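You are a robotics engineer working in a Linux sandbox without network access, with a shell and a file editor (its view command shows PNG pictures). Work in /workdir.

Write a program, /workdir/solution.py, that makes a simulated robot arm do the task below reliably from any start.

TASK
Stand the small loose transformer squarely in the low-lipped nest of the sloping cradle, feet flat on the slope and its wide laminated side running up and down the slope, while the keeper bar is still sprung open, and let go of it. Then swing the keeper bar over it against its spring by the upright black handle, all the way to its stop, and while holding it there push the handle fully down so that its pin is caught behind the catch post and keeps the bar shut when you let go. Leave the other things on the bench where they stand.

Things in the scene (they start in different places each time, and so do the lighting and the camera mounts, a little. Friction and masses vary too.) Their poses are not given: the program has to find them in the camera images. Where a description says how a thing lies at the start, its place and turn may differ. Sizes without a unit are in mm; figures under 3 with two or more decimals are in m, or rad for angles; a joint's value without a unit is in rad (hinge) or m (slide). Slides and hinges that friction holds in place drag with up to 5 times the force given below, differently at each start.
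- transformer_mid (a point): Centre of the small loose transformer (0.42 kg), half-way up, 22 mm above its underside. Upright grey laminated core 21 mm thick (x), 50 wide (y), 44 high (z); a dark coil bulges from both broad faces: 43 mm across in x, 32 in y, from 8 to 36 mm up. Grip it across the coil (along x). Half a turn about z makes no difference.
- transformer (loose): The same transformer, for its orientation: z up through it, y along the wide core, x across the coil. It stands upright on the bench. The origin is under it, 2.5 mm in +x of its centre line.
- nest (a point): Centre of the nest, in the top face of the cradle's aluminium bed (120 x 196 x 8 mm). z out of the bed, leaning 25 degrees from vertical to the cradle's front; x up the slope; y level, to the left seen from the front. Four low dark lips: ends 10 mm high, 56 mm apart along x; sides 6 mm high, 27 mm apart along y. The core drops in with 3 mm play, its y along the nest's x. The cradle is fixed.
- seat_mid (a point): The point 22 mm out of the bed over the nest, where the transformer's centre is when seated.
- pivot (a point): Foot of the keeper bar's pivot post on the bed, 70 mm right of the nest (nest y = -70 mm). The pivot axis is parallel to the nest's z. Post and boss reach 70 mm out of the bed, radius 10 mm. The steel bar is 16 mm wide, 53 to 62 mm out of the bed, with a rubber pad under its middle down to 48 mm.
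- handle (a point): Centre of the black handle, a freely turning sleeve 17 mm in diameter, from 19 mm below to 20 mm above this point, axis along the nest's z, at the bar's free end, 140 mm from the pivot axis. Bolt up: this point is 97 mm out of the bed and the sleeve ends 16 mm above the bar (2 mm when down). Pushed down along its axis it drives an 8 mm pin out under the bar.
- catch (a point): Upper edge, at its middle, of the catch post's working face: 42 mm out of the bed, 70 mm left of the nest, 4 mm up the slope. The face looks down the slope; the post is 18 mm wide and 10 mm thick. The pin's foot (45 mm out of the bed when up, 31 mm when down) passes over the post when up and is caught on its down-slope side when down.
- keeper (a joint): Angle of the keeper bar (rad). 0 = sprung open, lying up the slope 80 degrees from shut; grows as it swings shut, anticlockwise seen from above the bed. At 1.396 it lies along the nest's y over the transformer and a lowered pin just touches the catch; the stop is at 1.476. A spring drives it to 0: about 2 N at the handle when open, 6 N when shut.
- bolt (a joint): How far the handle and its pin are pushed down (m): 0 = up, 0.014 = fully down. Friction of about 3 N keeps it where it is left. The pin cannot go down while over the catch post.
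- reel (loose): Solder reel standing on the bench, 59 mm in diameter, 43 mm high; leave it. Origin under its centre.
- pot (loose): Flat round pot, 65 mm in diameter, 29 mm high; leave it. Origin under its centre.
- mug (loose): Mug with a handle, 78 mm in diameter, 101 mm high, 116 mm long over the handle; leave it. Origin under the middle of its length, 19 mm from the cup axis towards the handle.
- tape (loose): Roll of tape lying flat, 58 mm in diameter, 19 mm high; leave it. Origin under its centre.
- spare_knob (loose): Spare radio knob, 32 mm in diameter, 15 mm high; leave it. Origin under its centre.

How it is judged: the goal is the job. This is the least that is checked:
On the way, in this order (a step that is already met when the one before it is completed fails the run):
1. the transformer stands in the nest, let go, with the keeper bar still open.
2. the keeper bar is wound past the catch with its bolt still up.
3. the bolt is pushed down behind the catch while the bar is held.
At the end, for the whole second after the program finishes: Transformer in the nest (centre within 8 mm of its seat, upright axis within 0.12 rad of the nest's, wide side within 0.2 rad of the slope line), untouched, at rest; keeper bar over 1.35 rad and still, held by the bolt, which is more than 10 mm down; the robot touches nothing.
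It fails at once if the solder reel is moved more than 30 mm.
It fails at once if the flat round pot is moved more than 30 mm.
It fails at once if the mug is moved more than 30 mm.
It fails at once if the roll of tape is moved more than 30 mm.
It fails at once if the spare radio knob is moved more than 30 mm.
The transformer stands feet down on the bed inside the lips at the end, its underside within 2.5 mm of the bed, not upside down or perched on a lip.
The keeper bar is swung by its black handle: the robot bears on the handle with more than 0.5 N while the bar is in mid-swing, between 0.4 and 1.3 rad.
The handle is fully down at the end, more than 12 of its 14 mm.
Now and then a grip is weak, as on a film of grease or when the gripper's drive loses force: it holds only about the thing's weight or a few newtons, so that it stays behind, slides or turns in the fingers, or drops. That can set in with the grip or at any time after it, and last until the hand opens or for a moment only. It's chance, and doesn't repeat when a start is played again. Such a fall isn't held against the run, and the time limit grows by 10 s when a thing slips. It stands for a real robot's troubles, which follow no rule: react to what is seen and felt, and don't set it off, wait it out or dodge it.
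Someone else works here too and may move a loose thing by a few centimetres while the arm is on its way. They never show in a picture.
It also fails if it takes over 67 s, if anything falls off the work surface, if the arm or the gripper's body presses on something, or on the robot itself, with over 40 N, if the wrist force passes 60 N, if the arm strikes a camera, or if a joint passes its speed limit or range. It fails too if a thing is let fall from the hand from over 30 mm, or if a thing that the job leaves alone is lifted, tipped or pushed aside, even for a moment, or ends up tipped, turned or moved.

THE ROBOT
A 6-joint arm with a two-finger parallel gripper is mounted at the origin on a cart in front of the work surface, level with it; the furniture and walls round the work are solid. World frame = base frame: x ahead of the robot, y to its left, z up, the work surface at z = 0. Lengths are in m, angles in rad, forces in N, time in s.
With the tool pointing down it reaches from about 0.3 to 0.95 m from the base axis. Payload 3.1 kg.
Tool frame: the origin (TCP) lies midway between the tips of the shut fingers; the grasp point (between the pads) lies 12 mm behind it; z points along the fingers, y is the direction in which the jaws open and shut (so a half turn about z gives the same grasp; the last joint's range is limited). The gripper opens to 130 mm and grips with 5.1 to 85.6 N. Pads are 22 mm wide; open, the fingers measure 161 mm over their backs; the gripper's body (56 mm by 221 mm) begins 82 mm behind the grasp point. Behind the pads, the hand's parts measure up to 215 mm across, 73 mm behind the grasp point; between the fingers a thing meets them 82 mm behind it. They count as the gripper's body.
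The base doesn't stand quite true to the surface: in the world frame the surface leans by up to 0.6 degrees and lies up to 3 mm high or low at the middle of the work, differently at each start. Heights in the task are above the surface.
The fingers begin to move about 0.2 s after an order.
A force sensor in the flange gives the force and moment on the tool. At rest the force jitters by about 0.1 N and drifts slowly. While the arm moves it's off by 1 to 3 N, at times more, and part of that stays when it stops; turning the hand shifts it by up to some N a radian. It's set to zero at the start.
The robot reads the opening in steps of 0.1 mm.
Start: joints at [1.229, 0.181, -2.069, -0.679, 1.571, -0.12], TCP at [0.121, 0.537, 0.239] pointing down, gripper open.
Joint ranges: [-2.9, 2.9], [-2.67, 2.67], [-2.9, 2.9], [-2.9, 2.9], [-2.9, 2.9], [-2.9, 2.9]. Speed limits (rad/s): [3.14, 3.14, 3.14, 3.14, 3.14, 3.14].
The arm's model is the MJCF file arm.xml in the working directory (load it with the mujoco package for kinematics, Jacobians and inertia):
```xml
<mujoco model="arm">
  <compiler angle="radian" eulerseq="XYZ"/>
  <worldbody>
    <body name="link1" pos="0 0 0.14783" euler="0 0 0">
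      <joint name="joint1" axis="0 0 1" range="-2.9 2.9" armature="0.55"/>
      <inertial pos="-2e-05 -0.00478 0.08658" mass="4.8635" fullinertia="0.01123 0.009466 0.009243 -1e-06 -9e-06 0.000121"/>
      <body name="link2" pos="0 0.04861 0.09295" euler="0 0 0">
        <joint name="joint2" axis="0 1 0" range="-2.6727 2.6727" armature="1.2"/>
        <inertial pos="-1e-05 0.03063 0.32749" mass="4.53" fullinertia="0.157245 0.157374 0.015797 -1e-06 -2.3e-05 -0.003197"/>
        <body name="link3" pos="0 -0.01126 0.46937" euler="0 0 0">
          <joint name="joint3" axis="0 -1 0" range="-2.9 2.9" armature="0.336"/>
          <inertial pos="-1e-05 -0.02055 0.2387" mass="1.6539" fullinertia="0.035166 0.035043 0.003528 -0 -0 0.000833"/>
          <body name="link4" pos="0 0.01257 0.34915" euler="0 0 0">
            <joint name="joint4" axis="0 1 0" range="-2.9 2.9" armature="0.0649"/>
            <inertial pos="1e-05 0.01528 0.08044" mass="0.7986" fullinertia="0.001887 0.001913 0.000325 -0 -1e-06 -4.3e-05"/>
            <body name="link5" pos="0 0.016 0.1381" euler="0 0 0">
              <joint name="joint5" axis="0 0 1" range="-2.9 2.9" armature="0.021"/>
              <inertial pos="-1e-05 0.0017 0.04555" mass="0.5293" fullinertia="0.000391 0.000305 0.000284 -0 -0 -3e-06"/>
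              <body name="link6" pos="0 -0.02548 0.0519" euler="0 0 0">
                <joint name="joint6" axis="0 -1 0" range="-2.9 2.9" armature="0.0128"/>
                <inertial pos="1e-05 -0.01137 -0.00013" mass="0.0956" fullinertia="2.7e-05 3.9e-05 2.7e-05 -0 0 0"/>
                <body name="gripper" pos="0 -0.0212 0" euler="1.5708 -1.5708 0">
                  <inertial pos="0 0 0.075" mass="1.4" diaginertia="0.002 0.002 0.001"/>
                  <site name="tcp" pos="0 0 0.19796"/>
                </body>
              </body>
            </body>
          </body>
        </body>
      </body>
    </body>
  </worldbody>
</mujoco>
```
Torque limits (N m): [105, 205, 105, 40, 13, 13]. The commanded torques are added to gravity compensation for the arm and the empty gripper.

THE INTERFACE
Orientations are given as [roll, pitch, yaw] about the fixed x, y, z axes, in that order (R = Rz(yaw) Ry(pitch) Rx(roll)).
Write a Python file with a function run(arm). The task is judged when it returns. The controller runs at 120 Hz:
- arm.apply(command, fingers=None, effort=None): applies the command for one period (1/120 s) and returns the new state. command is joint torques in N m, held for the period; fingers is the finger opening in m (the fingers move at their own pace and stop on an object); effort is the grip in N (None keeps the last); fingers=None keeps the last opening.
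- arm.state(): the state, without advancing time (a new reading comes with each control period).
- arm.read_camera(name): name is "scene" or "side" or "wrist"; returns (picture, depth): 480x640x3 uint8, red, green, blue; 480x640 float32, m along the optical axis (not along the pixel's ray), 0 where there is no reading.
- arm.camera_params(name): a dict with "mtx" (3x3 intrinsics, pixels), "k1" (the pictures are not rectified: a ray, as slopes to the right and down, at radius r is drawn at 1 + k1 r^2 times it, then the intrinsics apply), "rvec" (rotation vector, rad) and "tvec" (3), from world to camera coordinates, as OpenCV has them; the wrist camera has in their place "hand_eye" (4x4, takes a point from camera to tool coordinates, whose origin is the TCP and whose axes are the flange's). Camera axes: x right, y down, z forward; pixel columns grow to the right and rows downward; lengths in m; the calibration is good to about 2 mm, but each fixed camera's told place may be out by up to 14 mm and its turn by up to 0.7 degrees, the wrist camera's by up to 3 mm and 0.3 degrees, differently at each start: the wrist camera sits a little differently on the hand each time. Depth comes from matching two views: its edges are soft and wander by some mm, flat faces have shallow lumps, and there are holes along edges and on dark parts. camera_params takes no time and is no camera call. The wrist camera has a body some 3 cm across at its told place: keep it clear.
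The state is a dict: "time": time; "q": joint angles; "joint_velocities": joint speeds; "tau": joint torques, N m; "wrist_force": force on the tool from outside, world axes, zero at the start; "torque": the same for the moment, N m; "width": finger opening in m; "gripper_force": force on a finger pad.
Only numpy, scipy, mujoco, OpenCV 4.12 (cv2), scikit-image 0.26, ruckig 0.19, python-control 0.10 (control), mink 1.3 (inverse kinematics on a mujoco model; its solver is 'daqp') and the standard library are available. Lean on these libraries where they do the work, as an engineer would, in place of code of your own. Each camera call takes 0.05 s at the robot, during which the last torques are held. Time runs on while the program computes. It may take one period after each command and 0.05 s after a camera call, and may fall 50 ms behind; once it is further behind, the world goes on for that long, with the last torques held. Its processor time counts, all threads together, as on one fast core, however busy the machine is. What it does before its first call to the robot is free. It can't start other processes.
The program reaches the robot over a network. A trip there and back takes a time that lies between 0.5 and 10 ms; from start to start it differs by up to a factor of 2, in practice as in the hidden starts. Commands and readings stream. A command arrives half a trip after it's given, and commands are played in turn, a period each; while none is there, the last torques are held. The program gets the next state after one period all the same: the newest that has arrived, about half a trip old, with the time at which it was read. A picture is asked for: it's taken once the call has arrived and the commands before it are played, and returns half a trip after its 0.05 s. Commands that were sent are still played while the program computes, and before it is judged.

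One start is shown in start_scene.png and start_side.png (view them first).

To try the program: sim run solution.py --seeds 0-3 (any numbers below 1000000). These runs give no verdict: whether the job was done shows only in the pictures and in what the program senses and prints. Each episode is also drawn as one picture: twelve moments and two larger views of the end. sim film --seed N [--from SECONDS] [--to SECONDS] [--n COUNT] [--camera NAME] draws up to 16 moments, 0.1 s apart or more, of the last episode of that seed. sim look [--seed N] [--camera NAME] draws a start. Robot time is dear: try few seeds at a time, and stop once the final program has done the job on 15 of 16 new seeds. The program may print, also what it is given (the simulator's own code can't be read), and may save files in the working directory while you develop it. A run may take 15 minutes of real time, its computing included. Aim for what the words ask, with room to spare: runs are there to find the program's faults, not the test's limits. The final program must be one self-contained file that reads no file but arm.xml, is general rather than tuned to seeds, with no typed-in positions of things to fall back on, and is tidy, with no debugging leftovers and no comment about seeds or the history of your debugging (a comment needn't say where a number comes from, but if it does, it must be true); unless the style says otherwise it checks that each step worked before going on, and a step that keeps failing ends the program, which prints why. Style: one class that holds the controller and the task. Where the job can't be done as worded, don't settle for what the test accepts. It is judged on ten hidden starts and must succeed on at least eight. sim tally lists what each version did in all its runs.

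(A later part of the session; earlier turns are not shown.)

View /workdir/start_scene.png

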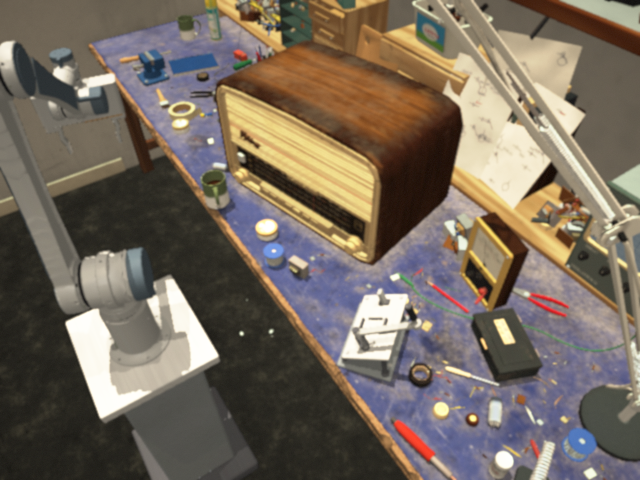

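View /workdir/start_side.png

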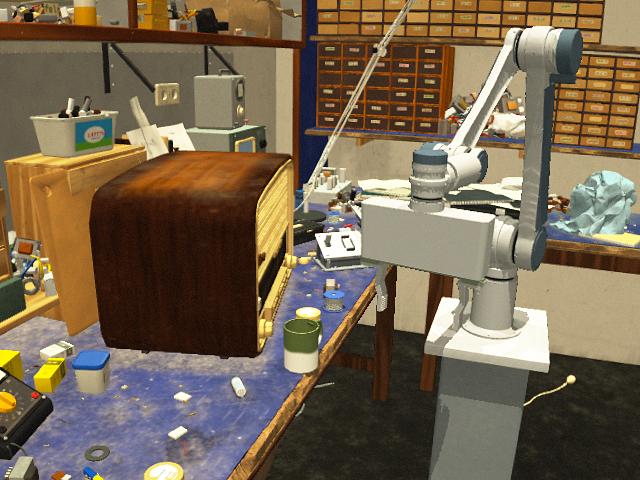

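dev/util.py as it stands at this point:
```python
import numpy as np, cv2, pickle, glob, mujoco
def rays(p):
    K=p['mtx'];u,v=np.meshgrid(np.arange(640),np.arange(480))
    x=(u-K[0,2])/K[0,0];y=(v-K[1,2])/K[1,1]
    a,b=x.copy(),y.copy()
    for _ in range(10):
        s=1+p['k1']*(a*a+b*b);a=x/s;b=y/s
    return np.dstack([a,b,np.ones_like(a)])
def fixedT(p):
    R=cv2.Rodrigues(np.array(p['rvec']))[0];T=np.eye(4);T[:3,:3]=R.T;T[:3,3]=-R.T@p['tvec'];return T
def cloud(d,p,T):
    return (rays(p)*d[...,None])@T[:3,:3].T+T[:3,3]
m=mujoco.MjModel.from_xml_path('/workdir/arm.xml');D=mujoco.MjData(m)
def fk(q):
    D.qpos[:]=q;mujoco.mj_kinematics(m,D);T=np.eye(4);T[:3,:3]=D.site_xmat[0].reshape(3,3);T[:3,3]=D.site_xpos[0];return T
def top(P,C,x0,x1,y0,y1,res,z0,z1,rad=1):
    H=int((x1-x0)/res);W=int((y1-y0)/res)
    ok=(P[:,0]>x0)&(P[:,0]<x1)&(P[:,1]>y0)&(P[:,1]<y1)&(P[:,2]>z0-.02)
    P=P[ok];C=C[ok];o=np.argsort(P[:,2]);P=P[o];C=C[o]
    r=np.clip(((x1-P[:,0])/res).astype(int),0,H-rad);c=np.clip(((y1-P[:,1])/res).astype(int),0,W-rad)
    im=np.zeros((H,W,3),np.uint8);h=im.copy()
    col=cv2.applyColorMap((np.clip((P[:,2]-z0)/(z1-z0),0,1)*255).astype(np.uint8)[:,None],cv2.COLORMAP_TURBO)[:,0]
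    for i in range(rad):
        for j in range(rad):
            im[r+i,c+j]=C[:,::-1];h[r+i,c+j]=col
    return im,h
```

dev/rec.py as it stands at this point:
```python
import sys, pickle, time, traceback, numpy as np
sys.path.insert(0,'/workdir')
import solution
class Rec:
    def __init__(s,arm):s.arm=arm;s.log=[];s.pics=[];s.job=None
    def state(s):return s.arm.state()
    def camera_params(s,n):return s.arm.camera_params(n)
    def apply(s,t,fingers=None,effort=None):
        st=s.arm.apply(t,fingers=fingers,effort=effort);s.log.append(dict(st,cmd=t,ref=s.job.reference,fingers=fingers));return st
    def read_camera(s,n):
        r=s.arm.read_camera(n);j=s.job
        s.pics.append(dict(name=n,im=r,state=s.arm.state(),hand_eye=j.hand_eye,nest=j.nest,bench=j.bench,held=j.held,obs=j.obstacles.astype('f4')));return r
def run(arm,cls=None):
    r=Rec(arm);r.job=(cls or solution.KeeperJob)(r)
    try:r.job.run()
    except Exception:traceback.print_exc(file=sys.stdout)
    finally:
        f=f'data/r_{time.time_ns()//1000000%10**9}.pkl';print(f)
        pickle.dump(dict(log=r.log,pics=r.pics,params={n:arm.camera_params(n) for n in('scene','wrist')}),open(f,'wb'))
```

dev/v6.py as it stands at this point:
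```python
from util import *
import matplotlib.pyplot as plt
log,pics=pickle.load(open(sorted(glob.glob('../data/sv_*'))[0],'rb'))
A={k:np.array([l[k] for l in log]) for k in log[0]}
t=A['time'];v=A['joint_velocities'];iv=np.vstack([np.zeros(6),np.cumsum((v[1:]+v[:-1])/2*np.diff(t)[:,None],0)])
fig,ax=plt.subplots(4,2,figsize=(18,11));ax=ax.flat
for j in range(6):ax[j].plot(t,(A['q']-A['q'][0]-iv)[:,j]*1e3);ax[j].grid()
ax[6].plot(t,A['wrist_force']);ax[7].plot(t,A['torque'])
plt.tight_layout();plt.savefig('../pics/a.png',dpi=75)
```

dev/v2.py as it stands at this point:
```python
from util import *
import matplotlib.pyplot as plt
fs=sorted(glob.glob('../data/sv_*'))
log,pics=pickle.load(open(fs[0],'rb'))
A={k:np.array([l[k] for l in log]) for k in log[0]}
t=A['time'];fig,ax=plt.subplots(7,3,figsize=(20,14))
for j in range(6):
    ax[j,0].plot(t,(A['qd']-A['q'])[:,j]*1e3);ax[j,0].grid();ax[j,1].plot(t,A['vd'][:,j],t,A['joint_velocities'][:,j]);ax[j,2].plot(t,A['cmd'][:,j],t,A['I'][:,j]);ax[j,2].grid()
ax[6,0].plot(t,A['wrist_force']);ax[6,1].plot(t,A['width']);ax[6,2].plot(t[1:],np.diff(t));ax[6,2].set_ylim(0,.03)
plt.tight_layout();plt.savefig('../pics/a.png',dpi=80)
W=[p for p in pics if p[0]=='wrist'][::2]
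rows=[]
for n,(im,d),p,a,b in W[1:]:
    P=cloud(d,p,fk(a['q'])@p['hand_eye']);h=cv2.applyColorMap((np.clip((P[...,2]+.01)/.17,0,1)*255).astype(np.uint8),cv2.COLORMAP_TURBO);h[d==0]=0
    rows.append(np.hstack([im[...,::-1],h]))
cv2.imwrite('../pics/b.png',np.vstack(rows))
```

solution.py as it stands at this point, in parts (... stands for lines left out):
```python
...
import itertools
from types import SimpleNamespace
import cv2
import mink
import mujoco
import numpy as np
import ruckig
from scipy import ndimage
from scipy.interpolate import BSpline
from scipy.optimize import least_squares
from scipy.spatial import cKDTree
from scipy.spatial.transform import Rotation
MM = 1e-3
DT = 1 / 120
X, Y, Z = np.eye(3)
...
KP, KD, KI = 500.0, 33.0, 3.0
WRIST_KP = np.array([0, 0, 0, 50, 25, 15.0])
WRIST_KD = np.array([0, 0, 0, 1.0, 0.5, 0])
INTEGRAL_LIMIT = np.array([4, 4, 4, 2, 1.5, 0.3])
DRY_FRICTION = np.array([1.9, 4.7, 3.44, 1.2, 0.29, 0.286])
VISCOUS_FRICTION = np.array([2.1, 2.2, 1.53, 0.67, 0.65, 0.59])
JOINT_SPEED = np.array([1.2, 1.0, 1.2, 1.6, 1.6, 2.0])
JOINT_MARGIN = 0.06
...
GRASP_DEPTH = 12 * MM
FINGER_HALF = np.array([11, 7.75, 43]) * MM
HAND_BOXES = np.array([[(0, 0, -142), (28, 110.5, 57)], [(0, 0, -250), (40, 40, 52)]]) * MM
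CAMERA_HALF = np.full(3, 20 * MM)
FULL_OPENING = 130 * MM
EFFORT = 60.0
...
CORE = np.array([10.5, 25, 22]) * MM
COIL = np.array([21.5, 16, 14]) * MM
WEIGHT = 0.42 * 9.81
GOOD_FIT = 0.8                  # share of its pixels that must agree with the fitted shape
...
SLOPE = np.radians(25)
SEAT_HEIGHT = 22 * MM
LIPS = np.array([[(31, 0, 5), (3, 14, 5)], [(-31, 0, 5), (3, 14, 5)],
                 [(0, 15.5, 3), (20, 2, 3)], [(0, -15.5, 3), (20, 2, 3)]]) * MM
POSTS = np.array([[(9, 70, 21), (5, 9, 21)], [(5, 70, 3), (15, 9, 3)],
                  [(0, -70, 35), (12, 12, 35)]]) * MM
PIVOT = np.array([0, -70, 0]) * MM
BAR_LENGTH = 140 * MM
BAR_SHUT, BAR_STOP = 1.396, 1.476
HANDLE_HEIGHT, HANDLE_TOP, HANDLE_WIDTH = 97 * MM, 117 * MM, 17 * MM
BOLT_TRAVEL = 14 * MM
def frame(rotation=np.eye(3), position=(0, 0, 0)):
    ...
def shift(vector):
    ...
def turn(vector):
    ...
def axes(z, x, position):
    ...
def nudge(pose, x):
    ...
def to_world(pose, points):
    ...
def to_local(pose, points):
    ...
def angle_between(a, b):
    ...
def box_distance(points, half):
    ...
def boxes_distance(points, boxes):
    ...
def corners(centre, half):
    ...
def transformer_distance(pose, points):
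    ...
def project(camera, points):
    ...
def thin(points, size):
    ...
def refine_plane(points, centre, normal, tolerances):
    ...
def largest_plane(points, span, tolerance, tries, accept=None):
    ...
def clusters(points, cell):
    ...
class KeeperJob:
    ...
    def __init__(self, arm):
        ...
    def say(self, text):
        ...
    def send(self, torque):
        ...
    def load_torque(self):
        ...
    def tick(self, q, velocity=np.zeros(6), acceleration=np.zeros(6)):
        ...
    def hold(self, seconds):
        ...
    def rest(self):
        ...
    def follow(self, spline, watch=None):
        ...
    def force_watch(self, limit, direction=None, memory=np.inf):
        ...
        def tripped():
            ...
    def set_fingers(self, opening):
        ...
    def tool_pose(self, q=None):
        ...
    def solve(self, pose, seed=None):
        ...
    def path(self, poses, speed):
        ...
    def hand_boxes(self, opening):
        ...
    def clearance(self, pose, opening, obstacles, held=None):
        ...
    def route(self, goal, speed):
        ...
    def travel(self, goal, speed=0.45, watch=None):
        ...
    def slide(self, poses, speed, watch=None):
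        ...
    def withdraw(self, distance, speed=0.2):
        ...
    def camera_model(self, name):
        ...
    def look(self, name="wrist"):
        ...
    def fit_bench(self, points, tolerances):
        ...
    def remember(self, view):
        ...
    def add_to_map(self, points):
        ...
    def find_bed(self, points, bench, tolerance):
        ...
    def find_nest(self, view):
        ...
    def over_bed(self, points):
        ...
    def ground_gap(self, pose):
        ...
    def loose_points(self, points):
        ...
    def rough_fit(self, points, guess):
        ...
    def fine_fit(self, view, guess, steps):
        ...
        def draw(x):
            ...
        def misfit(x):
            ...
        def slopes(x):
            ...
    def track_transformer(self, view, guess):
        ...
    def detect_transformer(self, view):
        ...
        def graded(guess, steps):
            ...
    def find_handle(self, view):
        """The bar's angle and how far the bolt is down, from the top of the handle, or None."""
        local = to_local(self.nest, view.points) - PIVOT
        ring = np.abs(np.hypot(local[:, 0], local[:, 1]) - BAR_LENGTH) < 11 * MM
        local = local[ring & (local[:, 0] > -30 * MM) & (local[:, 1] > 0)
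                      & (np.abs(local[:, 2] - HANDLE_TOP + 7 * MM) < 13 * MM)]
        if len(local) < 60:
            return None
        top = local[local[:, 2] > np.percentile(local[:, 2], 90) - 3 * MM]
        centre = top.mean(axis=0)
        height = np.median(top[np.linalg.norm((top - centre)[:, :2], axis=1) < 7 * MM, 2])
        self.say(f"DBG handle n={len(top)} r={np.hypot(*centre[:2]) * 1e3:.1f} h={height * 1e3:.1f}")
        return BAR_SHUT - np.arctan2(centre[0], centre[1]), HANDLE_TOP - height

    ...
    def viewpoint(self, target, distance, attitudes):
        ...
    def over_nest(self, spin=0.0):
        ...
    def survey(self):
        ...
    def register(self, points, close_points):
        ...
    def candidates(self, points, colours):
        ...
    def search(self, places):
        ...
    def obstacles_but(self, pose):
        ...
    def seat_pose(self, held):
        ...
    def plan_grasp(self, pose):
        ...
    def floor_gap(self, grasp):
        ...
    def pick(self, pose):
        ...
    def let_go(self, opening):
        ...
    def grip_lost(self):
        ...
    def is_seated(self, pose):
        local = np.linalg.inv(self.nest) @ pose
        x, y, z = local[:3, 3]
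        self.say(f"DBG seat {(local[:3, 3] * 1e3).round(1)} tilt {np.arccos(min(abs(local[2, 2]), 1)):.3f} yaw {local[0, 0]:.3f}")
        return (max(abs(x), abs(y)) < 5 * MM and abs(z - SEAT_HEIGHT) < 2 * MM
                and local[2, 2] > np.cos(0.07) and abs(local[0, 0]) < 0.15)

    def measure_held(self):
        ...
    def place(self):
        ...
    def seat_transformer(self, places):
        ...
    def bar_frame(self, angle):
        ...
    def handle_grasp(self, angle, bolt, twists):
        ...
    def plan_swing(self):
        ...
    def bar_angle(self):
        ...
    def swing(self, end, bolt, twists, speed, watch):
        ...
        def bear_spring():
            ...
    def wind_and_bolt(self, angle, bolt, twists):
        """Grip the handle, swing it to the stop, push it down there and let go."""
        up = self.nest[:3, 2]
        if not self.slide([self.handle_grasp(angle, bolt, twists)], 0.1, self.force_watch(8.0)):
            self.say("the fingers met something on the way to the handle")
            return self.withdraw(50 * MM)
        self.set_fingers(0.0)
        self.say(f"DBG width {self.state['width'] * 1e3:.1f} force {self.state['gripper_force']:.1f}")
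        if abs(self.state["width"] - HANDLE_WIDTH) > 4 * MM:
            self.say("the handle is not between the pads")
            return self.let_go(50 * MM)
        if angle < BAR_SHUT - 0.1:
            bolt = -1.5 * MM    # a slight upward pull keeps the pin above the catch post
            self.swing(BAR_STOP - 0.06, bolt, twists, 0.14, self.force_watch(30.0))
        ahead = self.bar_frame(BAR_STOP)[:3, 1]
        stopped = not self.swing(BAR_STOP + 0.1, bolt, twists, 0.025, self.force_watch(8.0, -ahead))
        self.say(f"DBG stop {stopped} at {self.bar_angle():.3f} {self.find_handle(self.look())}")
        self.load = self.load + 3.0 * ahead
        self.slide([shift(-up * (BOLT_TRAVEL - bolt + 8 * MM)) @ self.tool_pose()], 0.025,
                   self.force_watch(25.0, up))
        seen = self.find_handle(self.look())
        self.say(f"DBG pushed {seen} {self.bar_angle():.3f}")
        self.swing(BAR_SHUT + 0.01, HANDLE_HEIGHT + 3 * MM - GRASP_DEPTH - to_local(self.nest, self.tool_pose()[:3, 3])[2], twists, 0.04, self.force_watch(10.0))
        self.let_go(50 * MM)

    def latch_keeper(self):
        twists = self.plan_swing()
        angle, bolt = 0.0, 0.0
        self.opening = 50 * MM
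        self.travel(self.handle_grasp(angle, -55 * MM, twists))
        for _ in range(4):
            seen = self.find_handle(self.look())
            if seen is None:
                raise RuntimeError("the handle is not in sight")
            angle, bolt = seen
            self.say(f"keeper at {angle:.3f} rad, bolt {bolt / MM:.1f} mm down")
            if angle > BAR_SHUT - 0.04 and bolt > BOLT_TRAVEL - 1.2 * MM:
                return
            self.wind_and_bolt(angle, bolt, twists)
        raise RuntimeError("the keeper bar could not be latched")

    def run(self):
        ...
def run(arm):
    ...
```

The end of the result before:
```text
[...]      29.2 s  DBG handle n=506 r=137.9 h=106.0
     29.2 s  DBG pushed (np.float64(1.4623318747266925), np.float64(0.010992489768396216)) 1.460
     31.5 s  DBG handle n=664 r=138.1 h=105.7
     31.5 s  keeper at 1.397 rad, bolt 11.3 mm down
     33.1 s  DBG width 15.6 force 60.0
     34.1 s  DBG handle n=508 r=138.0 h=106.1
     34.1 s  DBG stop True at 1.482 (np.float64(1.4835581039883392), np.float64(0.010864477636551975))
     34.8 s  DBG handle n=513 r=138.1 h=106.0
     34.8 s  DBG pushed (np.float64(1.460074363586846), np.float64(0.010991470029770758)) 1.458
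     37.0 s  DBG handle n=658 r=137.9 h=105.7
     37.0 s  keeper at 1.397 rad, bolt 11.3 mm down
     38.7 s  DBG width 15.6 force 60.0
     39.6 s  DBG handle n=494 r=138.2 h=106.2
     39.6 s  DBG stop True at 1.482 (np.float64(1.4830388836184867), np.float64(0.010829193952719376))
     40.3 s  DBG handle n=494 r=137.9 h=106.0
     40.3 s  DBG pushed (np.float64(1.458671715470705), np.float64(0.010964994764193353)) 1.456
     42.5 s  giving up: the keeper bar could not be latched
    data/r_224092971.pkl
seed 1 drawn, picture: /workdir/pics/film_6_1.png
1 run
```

```bash
cd /workdir/dev; cat > show.py <<'E'
from util import *
import sys, matplotlib.pyplot as plt
sys.path.insert(0,'/workdir');import solution as S
o=pickle.load(open('/workdir/'+sys.argv[1],'rb'));log=o['log'];t0,t1=map(float,sys.argv[2:4])
log=[l for l in log if t0<=l['time']<=t1]
A={k:np.array([l[k] for l in log]) for k in log[0]};t=A['time'];N=o['pics'][-1]['nest']
P=np.array([fk(q)[:3,3] for q in A['q']]);R=np.array([fk(q)[:3,3] for q in A['ref']])
fig,ax=plt.subplots(5,1,figsize=(20,13),sharex=True)
ax[0].plot(t,(R-P)@N[:3,:3]*1e3);ax[0].set_ylim(-8,8);ax[1].plot(t,A['wrist_force']@N[:3,:3]);ax[2].plot(t,A['width']*1e3,t,A['gripper_force']);ax[3].plot(t,P);ax[4].plot(t,A['torque'])
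for a in ax:a.grid()
plt.tight_layout();plt.savefig('../pics/a.png',dpi=85)
ims=[]
for p in o['pics']:
    if p['name']=='wrist' and t0<=p['state']['time']<=t1:
        im=p['im'][0][:380,:,::-1].copy();cv2.putText(im,'%.1f'%p['state']['time'],(5,25),0,.8,(0,255,255),2);ims.append(cv2.resize(im,None,fx=.75,fy=.75))
while len(ims)%4:ims.append(ims[0]*0)
cv2.imwrite('../pics/b.png',np.vstack([np.hstack(ims[i:i+4]) for i in range(0,len(ims),4)]))
E
python show.py data/r_224092971.pkl 0 26.5
```

View /workdir/pics/a.png

View /workdir/pics/b.png

View /workdir/pics/film_6_1.png

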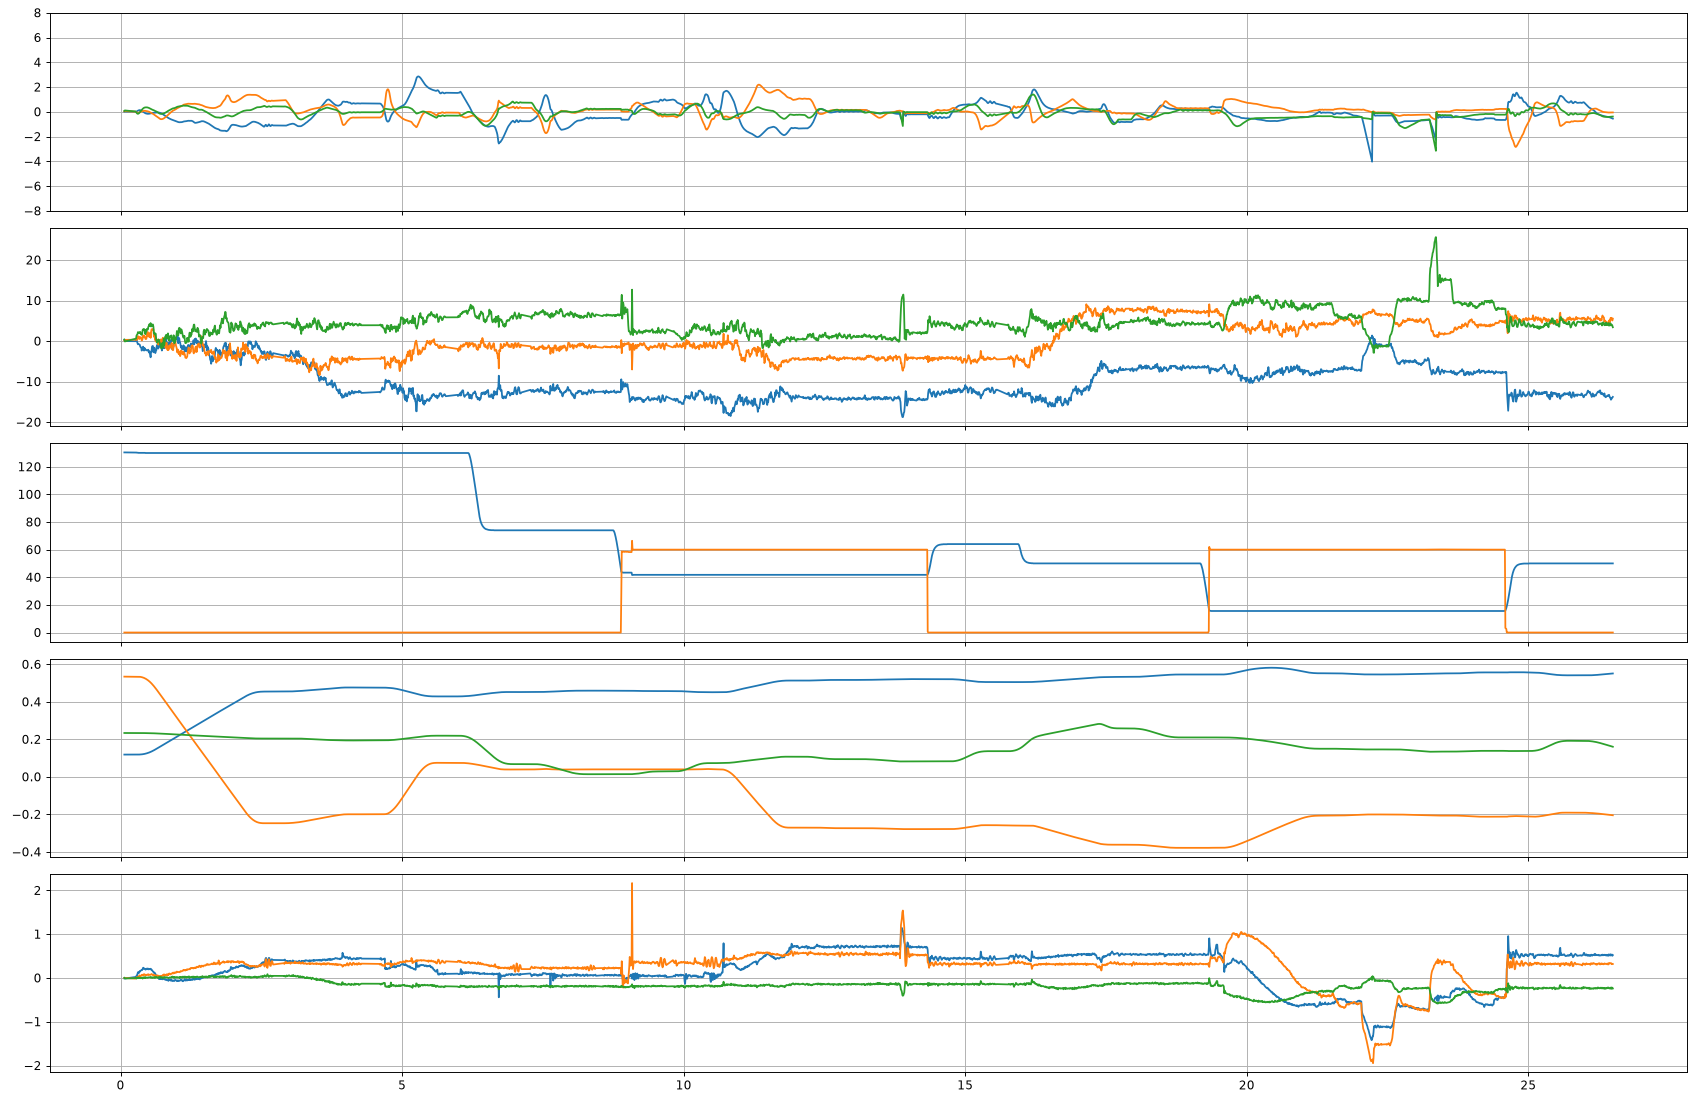

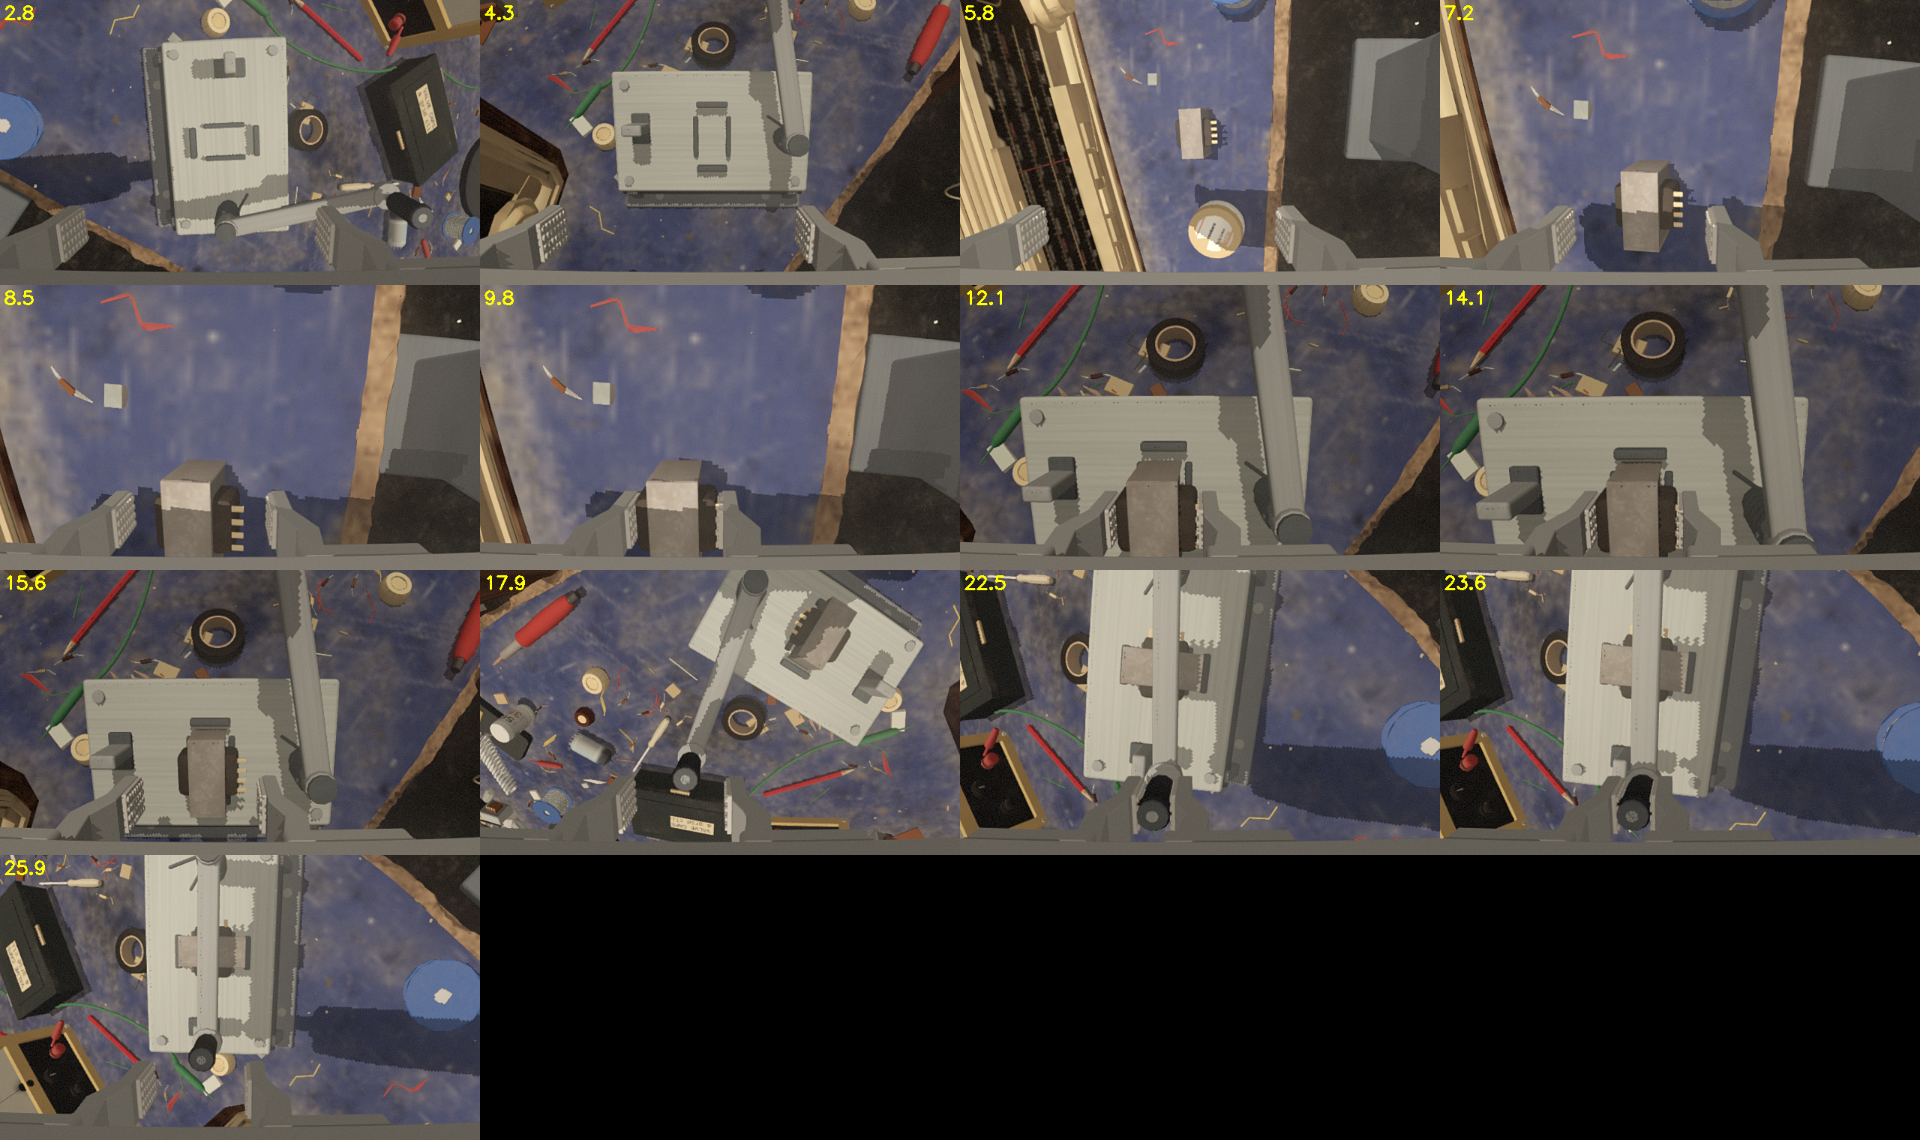

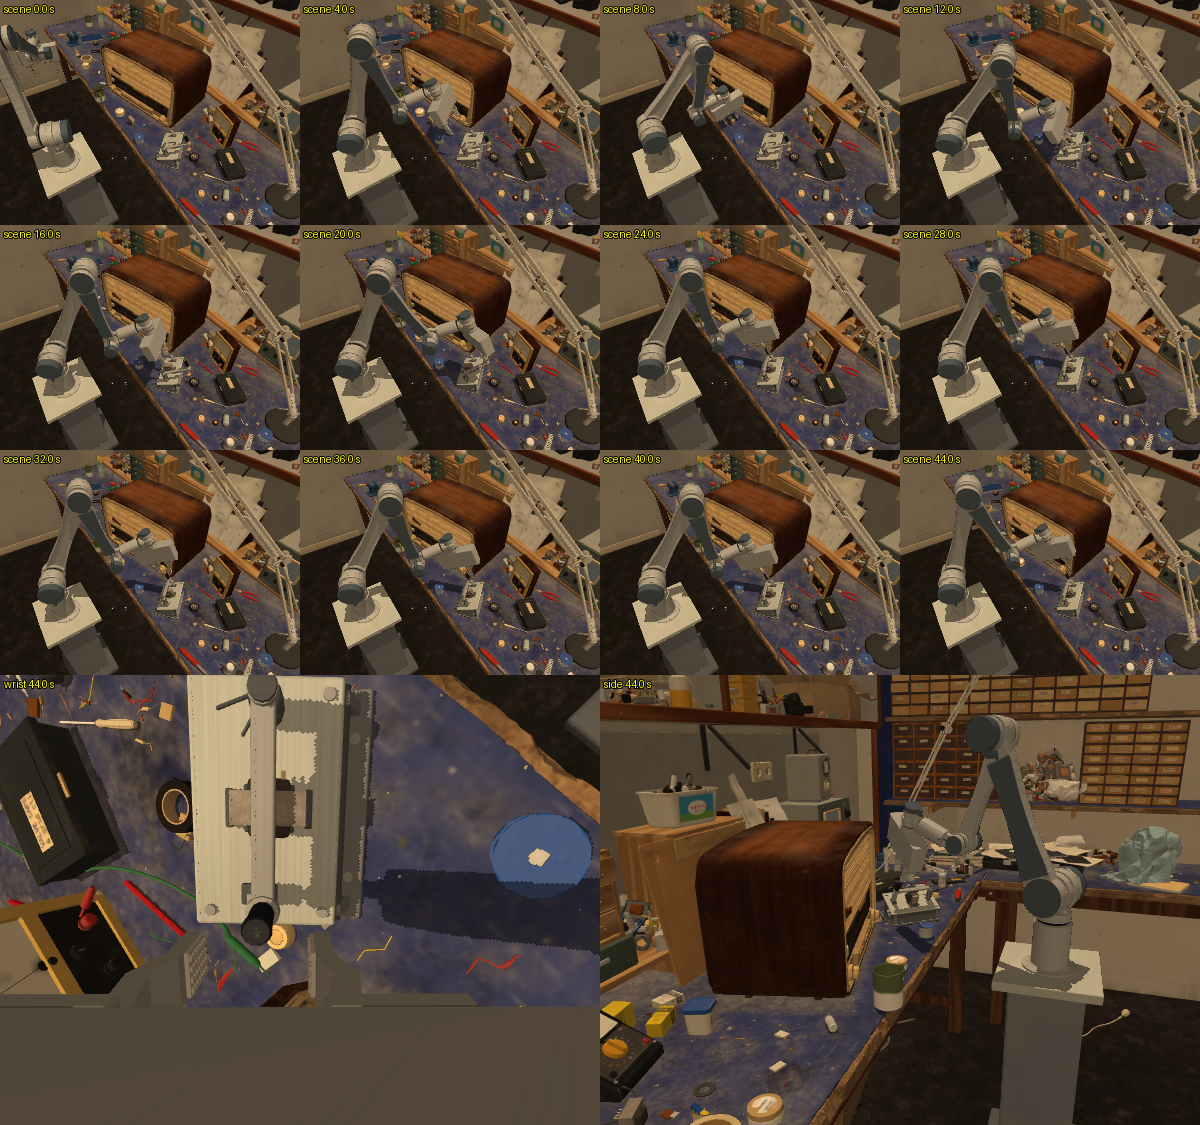

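```bash
cd /workdir; python - <<'E'
s=open('solution.py').read()
s=s.replace('''"""The bar's angle and how far the bolt is down, from the top of the handle, or None."""''','''"""The bar's angle and the height of the handle's top out of the bed, or None."""''')
s=s.replace("HANDLE_TOP + 7 * MM) < 13 * MM)]","HANDLE_TOP + 5 * MM) < 14 * MM)]").replace("centre[1]), HANDLE_TOP - height","centre[1]), height")
s=s.replace('''        self.load = self.load + 3.0 * ahead
        self.slide([shift(-up * (BOLT_TRAVEL - bolt + 8 * MM)) @ self.tool_pose()], 0.025,
                   self.force_watch(25.0, up))
''','''        pressed = self.bar_angle() + 0.015
        self.slide([self.handle_grasp(pressed, depth, twists) for depth in (bolt, BOLT_TRAVEL + 3 * MM)],
                   0.025, self.force_watch(35.0, up))
''')
s=s.replace('''        angle, bolt = 0.0, 0.0
        self.opening = 50 * MM
        self.travel(self.handle_grasp(angle, -55 * MM, twists))
''','''        self.opening = 50 * MM
        self.travel(self.handle_grasp(0.0, -55 * MM, twists))
        raised = None
''').replace('''            angle, bolt = seen
''','''            raised = raised or seen[1]
            angle, bolt = seen[0], raised - seen[1]
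''')
s=s.replace("abs(z - SEAT_HEIGHT) < 2 * MM","abs(z - SEAT_HEIGHT) < 3 * MM")
open('solution.py','w').write(s)
E
sim run dev/rec.py --seeds 5-8 | grep -v 'hyp\|DBG swing'
```

```text
seed 5: ran (27.12 s, 1.08 s of it while the program computed)
  peaks (forces smoothed over 0.04 s; joint_speed as a share of its limit): {'wrist_N': 25.29, 'joint_speed': 0.65}
  printed:
      4.4 s  nest at [ 0.4962 -0.3367  0.0652]; camera offset [-1.5 -0.5  0. ] mm
      4.4 s  DBG scene shift [-0.0021 -0.0011  0.    ]
      4.4 s  DBG cand [0.436 0.012 0.036] n=139 top=0.043 [115. 147. 216.] 1.39
      4.4 s  DBG cand [0.429 0.126 0.039] n=93 top=0.045 [237. 215. 177.] 1.24
      4.4 s  DBG cand [ 0.563 -0.262  0.042] n=25 top=0.053 [247. 242. 224.] 1.58
      6.2 s  transformer at [0.4365 0.1371 0.0222], tilt 0.01
      7.4 s  DBG track 0.96 [0.3 0.7 0.2] 0.023
      7.4 s  DBG grasp gap 14.1 open 0.074 axis [-0.01  0.02 -1.  ]
      8.7 s  DBG track 0.95 [-0.4  0.7  0. ] 0.011
      9.2 s  DBG width 41.8 force 59.7
     10.0 s  DBG track 0.99 [-0.5  0.9  0.1] 0.016
     10.0 s  DBG width 41.8 force 59.7
     12.7 s  DBG track 0.99 [-0.1 -0.  -0.1] 0.001
     14.8 s  DBG track 0.98 [ 0.  -0.1  0.1] 0.015
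     14.8 s  DBG seat [ 0.5  0.  23.4] tilt 0.009 yaw 0.010
     16.2 s  DBG track 0.97 [ 0.1 -1.  -0.4] 0.025
     16.2 s  DBG seat [-0.5 -0.1 23. ] tilt 0.014 yaw 0.020
     16.2 s  the transformer stands in the nest
     17.3 s  DBG handle n=696 r=141.6 h=120.1
     17.3 s  keeper at 0.006 rad, bolt 0.0 mm down
     18.9 s  DBG width 15.4 force 60.0
     21.8 s  DBG handle n=526 r=141.3 h=120.1
     21.8 s  DBG stop True at 1.485 (np.float64(1.4845796478756823), np.float64(0.12013792538944135))
     23.2 s  DBG handle n=533 r=141.4 h=106.1
     23.2 s  DBG pushed (np.float64(1.4798444359656049), np.float64(0.10612513487577094)) 1.478
     25.7 s  DBG handle n=640 r=141.1 h=105.9
     25.7 s  keeper at 1.395 rad, bolt 14.2 mm down
     25.7 s  done
    data/r_224177740.pkl
seed 6: ran (28.14 s, 1.14 s of it while the program computed)
  peaks (forces smoothed over 0.04 s; joint_speed as a share of its limit): {'wrist_N': 26.36, 'joint_speed': 0.64}
  printed:
      4.3 s  nest at [ 0.526  -0.3242  0.0739]; camera offset [1.5 0.  0. ] mm
      4.3 s  DBG scene shift [-0.0074 -0.0079  0.    ]
      4.3 s  DBG cand [ 0.402 -0.002  0.038] n=43 top=0.035 [254. 253. 246.] 1.32
      4.3 s  DBG cand [ 0.411 -0.112  0.048] n=243 top=0.047 [116. 149. 226.] 1.50
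      4.3 s  DBG cand [0.409 0.132 0.042] n=93 top=0.040 [229. 206. 180.] 1.26
      4.3 s  DBG cand [ 0.587 -0.246  0.046] n=23 top=0.050 [249. 242. 233.] 1.43
      6.1 s  transformer at [0.4189 0.1376 0.0285], tilt 0.01
      7.3 s  DBG track 0.97 [-0.3  0.7  0.2] 0.018
      7.3 s  DBG grasp gap 11.4 open 0.074 axis [ 0.06  0.   -1.  ]
      8.7 s  DBG track 0.94 [ 0.3  0.6 -0.3] 0.018
      9.2 s  DBG width 42.2 force 59.4
      9.9 s  DBG track 0.99 [-0.1  1.1 -0.1] 0.055
      9.9 s  DBG width 42.2 force 59.3
     12.7 s  DBG track 0.98 [-0.  -0.1 -0.1] 0.001
     14.7 s  DBG track 0.99 [ 0.1 -0.1  0. ] 0.004
     14.7 s  DBG seat [ 0.4  0.3 23. ] tilt 0.002 yaw 0.004
     16.2 s  DBG track 0.98 [ 0.4 -0.6 -0.2] 0.017
     16.2 s  DBG seat [-0.3 -0.  22.8] tilt 0.015 yaw -0.000
     16.2 s  the transformer stands in the nest
     18.3 s  DBG handle n=614 r=138.5 h=120.1
     18.3 s  keeper at -0.004 rad, bolt 0.0 mm down
     19.9 s  DBG width 15.5 force 63.3
     22.8 s  DBG handle n=512 r=137.9 h=119.8
     22.8 s  DBG stop True at 1.486 (np.float64(1.4864375955648261), np.float64(0.1198137906768092))
     24.3 s  DBG handle n=528 r=137.6 h=105.6
     24.3 s  DBG pushed (np.float64(1.481610233359828), np.float64(0.10559403646400752)) 1.480
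     26.7 s  DBG handle n=608 r=138.2 h=105.6
     26.7 s  keeper at 1.397 rad, bolt 14.4 mm down
     26.7 s  done
    data/r_224179801.pkl
seed 7: ran (26.53 s, 1.02 s of it while the program computed)
  peaks (forces smoothed over 0.04 s; joint_speed as a share of its limit): {'wrist_N': 23.92, 'joint_speed': 0.64}
  printed:
      4.1 s  nest at [ 0.5278 -0.3146  0.07  ]; camera offset [2.1 1.4 0. ] mm
      4.1 s  DBG scene shift [ 0.007  -0.0029  0.    ]
      4.1 s  DBG cand [0.456 0.13  0.037] n=109 top=0.038 [119. 151. 223.] 1.64
      4.1 s  DBG cand [ 0.455 -0.125  0.039] n=162 top=0.043 [226.  203.5 174.5] 1.19
      5.3 s  transformer at [ 0.4605 -0.1223  0.0239], tilt 0.01
      6.6 s  DBG track 0.97 [ 0.  -0.7  0.4] 0.017
      6.6 s  DBG grasp gap 15.5 open 0.074 axis [-0.01  0.01 -1.  ]
      7.8 s  DBG track 0.95 [-0.2 -0.8 -0.1] 0.020
      8.3 s  DBG width 41.8 force 59.9
      9.1 s  DBG track 0.99 [ 0.3 -0.7 -0.2] 0.014
      9.1 s  DBG width 41.8 force 46.5
     11.1 s  DBG track 0.99 [-0. -0.  0.] 0.009
     13.1 s  DBG track 0.99 [-0.1  1.1  0.3] 0.019
     13.1 s  DBG seat [-0.1  0.1 23.1] tilt 0.013 yaw -0.005
     14.6 s  DBG track 0.97 [-0.5  0.7 -0.2] 0.016
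     14.6 s  DBG seat [-0.8 -0.4 22.9] tilt 0.011 yaw -0.005
     14.6 s  the transformer stands in the nest
     16.7 s  DBG handle n=709 r=137.2 h=120.3
     16.7 s  keeper at -0.009 rad, bolt 0.0 mm down
     18.3 s  DBG width 15.5 force 60.0
     21.2 s  DBG handle n=484 r=137.3 h=120.1
     21.2 s  DBG stop True at 1.487 (np.float64(1.4877821174055812), np.float64(0.12012522784720105))
     22.7 s  DBG handle n=478 r=136.5 h=106.0
     22.7 s  DBG pushed (np.float64(1.4821286019763962), np.float64(0.10599907636474382)) 1.481
     25.1 s  DBG handle n=621 r=136.9 h=105.9
     25.1 s  keeper at 1.399 rad, bolt 14.4 mm down
     25.1 s  done
    data/r_224179334.pkl
seed 8: stopped at 43.05 s: the program stopped with an error, or used up its computing time (43.05 s, 3.46 s of it while the program computed)
  peaks (forces smoothed over 0.04 s; joint_speed as a share of its limit): {'wrist_N': 3.61, 'joint_speed': 0.64}; upsets: ['transformer was moved 16 mm at 6.8 s']
  printed:
    Traceback (most recent call last):
      File "/workdir/dev/rec.py", line 19, in run
        pickle.dump(dict(log=r.log,pics=r.pics,params={n:arm.camera_params(n) for n in('scene','wrist')}),open(f,'wb'))
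        ~~~~~~~~~~~^^^^^^^^^^^^^^^^^^^^^^^^^^^^^^^^^^^^^^^^^^^^^^^^^^^^^^^^^^^^^^^^^^^^^^^^^^^^^^^^^^^^^^^^^^^^^^^^^^^^
    OSError: [Errno 27] File too large
      4.4 s  nest at [ 0.4716 -0.3261  0.069 ]; camera offset [1.8 1.5 0. ] mm
      4.4 s  DBG scene shift [-0.01    0.0129  0.    ]
      4.4 s  DBG cand [ 0.378 -0.342  0.039] n=31 top=0.049 [249. 251. 237.] 1.26
      4.4 s  DBG cand [ 0.417 -0.099  0.035] n=151 top=0.041 [118. 146. 211.] 1.41
      4.4 s  DBG cand [0.426 0.193 0.035] n=93 top=0.043 [201. 172. 142.] 1.24
      4.4 s  DBG cand [0.449 0.022 0.031] n=19 top=0.037 [253. 253. 250.] 1.27
      6.3 s  transformer at [0.4279 0.2028 0.0212], tilt 0.02
      7.6 s  DBG track 0.96 [ -6.5 -14.3   0.9] 0.020
      8.5 s  DBG track 0.96 [ 0.2 -0.  -0.1] 0.009
      8.5 s  DBG grasp gap 12.3 open 0.074 axis [ 0.24 -0.05 -0.97]
      9.9 s  DBG track 0.95 [0.2 0.6 0.3] 0.007
     10.3 s  DBG width 44.3 force 57.4
     11.1 s  DBG track 0.99 [-0.5  0.8  0.3] 0.240
     11.1 s  DBG width 44.3 force 57.4
     11.1 s  the transformer did not come along
     13.5 s  DBG track 0.96 [-1.9  0.5  0.1] 0.007
     13.5 s  DBG seat [-432.5  292.9  150. ] tilt 0.440 yaw -0.676
     14.1 s  DBG track 0.95 [ 0.1 -0.3 -0. ] 0.007
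     15.2 s  DBG track 0.97 [-0.9  0.2  0. ] 0.005
     15.2 s  DBG grasp gap 13.7 open 0.074 axis [ 0.29  0.18 -0.94]
     16.6 s  DBG track 0.95 [0.7 0.9 0.1] 0.015
     17.1 s  DBG width 43.8 force 57.6
     17.8 s  DBG track 0.99 [-0.4  1.3  0.2] 0.241
     17.8 s  DBG width 43.8 force 57.6
     17.8 s  the transformer did not come along
     20.2 s  DBG track 0.97 [-1.8  1.1 -0.2] 0.020
     20.2 s  DBG seat [-430.3  293.8  148.8] tilt 0.436 yaw -0.686
     20.9 s  DBG track 0.97 [-0.2  0.   0.1] 0.005
     20.9 s  DBG grasp gap 13.0 open 0.074 axis [ 0.3   0.17 -0.94]
     22.3 s  DBG track 0.95 [0.1 0.5 0.3] 0.017
     22.8 s  DBG width 43.9 force 57.5
     23.6 s  DBG track 0.98 [-0.3  0.8  0.3] 0.250
     23.6 s  DBG width 43.9 force 57.5
     23.6 s  the transformer did not come along
     25.9 s  DBG track 0.97 [-2.1  0.4 -0.1] 0.019
     25.9 s  DBG seat [-428.5  295.   148. ] tilt 0.434 yaw -0.701
     26.5 s  DBG track 0.97 [ 0.1  0.2 -0.1] 0.010
     26.5 s  DBG grasp gap 13.2 open 0.074 axis [ 0.3   0.17 -0.94]
     27.9 s  DBG track 0.95 [-0.1  0.4  0.4] 0.011
     28.4 s  DBG width 43.8 force 57.5
     29.2 s  DBG track 0.99 [-0.2  0.8  0.5] 0.235
     29.2 s  DBG width 43.8 force 57.5
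     29.2 s  the transformer did not come along
     31.6 s  DBG track 0.96 [-1.8  0.5  0.1] 0.009
     31.6 s  DBG seat [-426.9  295.5  147.3] tilt 0.439 yaw -0.700
     32.3 s  DBG track 0.96 [-0.1  0.1 -0.1] 0.001
     32.3 s  DBG grasp gap 13.1 open 0.074 axis [ 0.3   0.17 -0.94]
     33.7 s  DBG track 0.95 [-0.   0.5  0.4] 0.014
     34.1 s  DBG width 43.8 force 57.5
     34.9 s  DBG track 0.99 [-0.4  0.7  0.6] 0.238
     34.9 s  DBG width 43.8 force 57.5
     34.9 s  the transformer did not come along
     37.3 s  DBG track 0.96 [-1.8  0.4  0. ] 0.018
     37.3 s  DBG seat [-425.4  296.4  146.5] tilt 0.433 yaw -0.710
     37.9 s  DBG track 0.96 [-0.  0. -0.] 0.006
     37.9 s  DBG grasp gap 13.1 open 0.074 axis [ 0.3   0.16 -0.94]
     39.3 s  DBG track 0.95 [-0.1  0.4  0.4] 0.012
     39.8 s  DBG width 43.8 force 57.5
     40.6 s  DBG track 0.99 [-0.4  0.8  0.4] 0.237
     40.6 s  DBG width 43.8 force 57.5
     40.6 s  the transformer did not come along
     43.0 s  DBG track 0.97 [-1.7  0.6  0.1] 0.006
     43.0 s  DBG seat [-423.8  297.   145.8] tilt 0.437 yaw -0.711
     43.0 s  giving up: the transformer could not be seated
    data/r_224212907.pkl
seed 5 drawn, picture: /workdir/pics/film_10_5.png
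seed 6 drawn, picture: /workdir/pics/film_10_6.png
seed 7 drawn, picture: /workdir/pics/film_10_7.png
seed 8 drawn, picture: /workdir/pics/film_10_8.png
4 run
```

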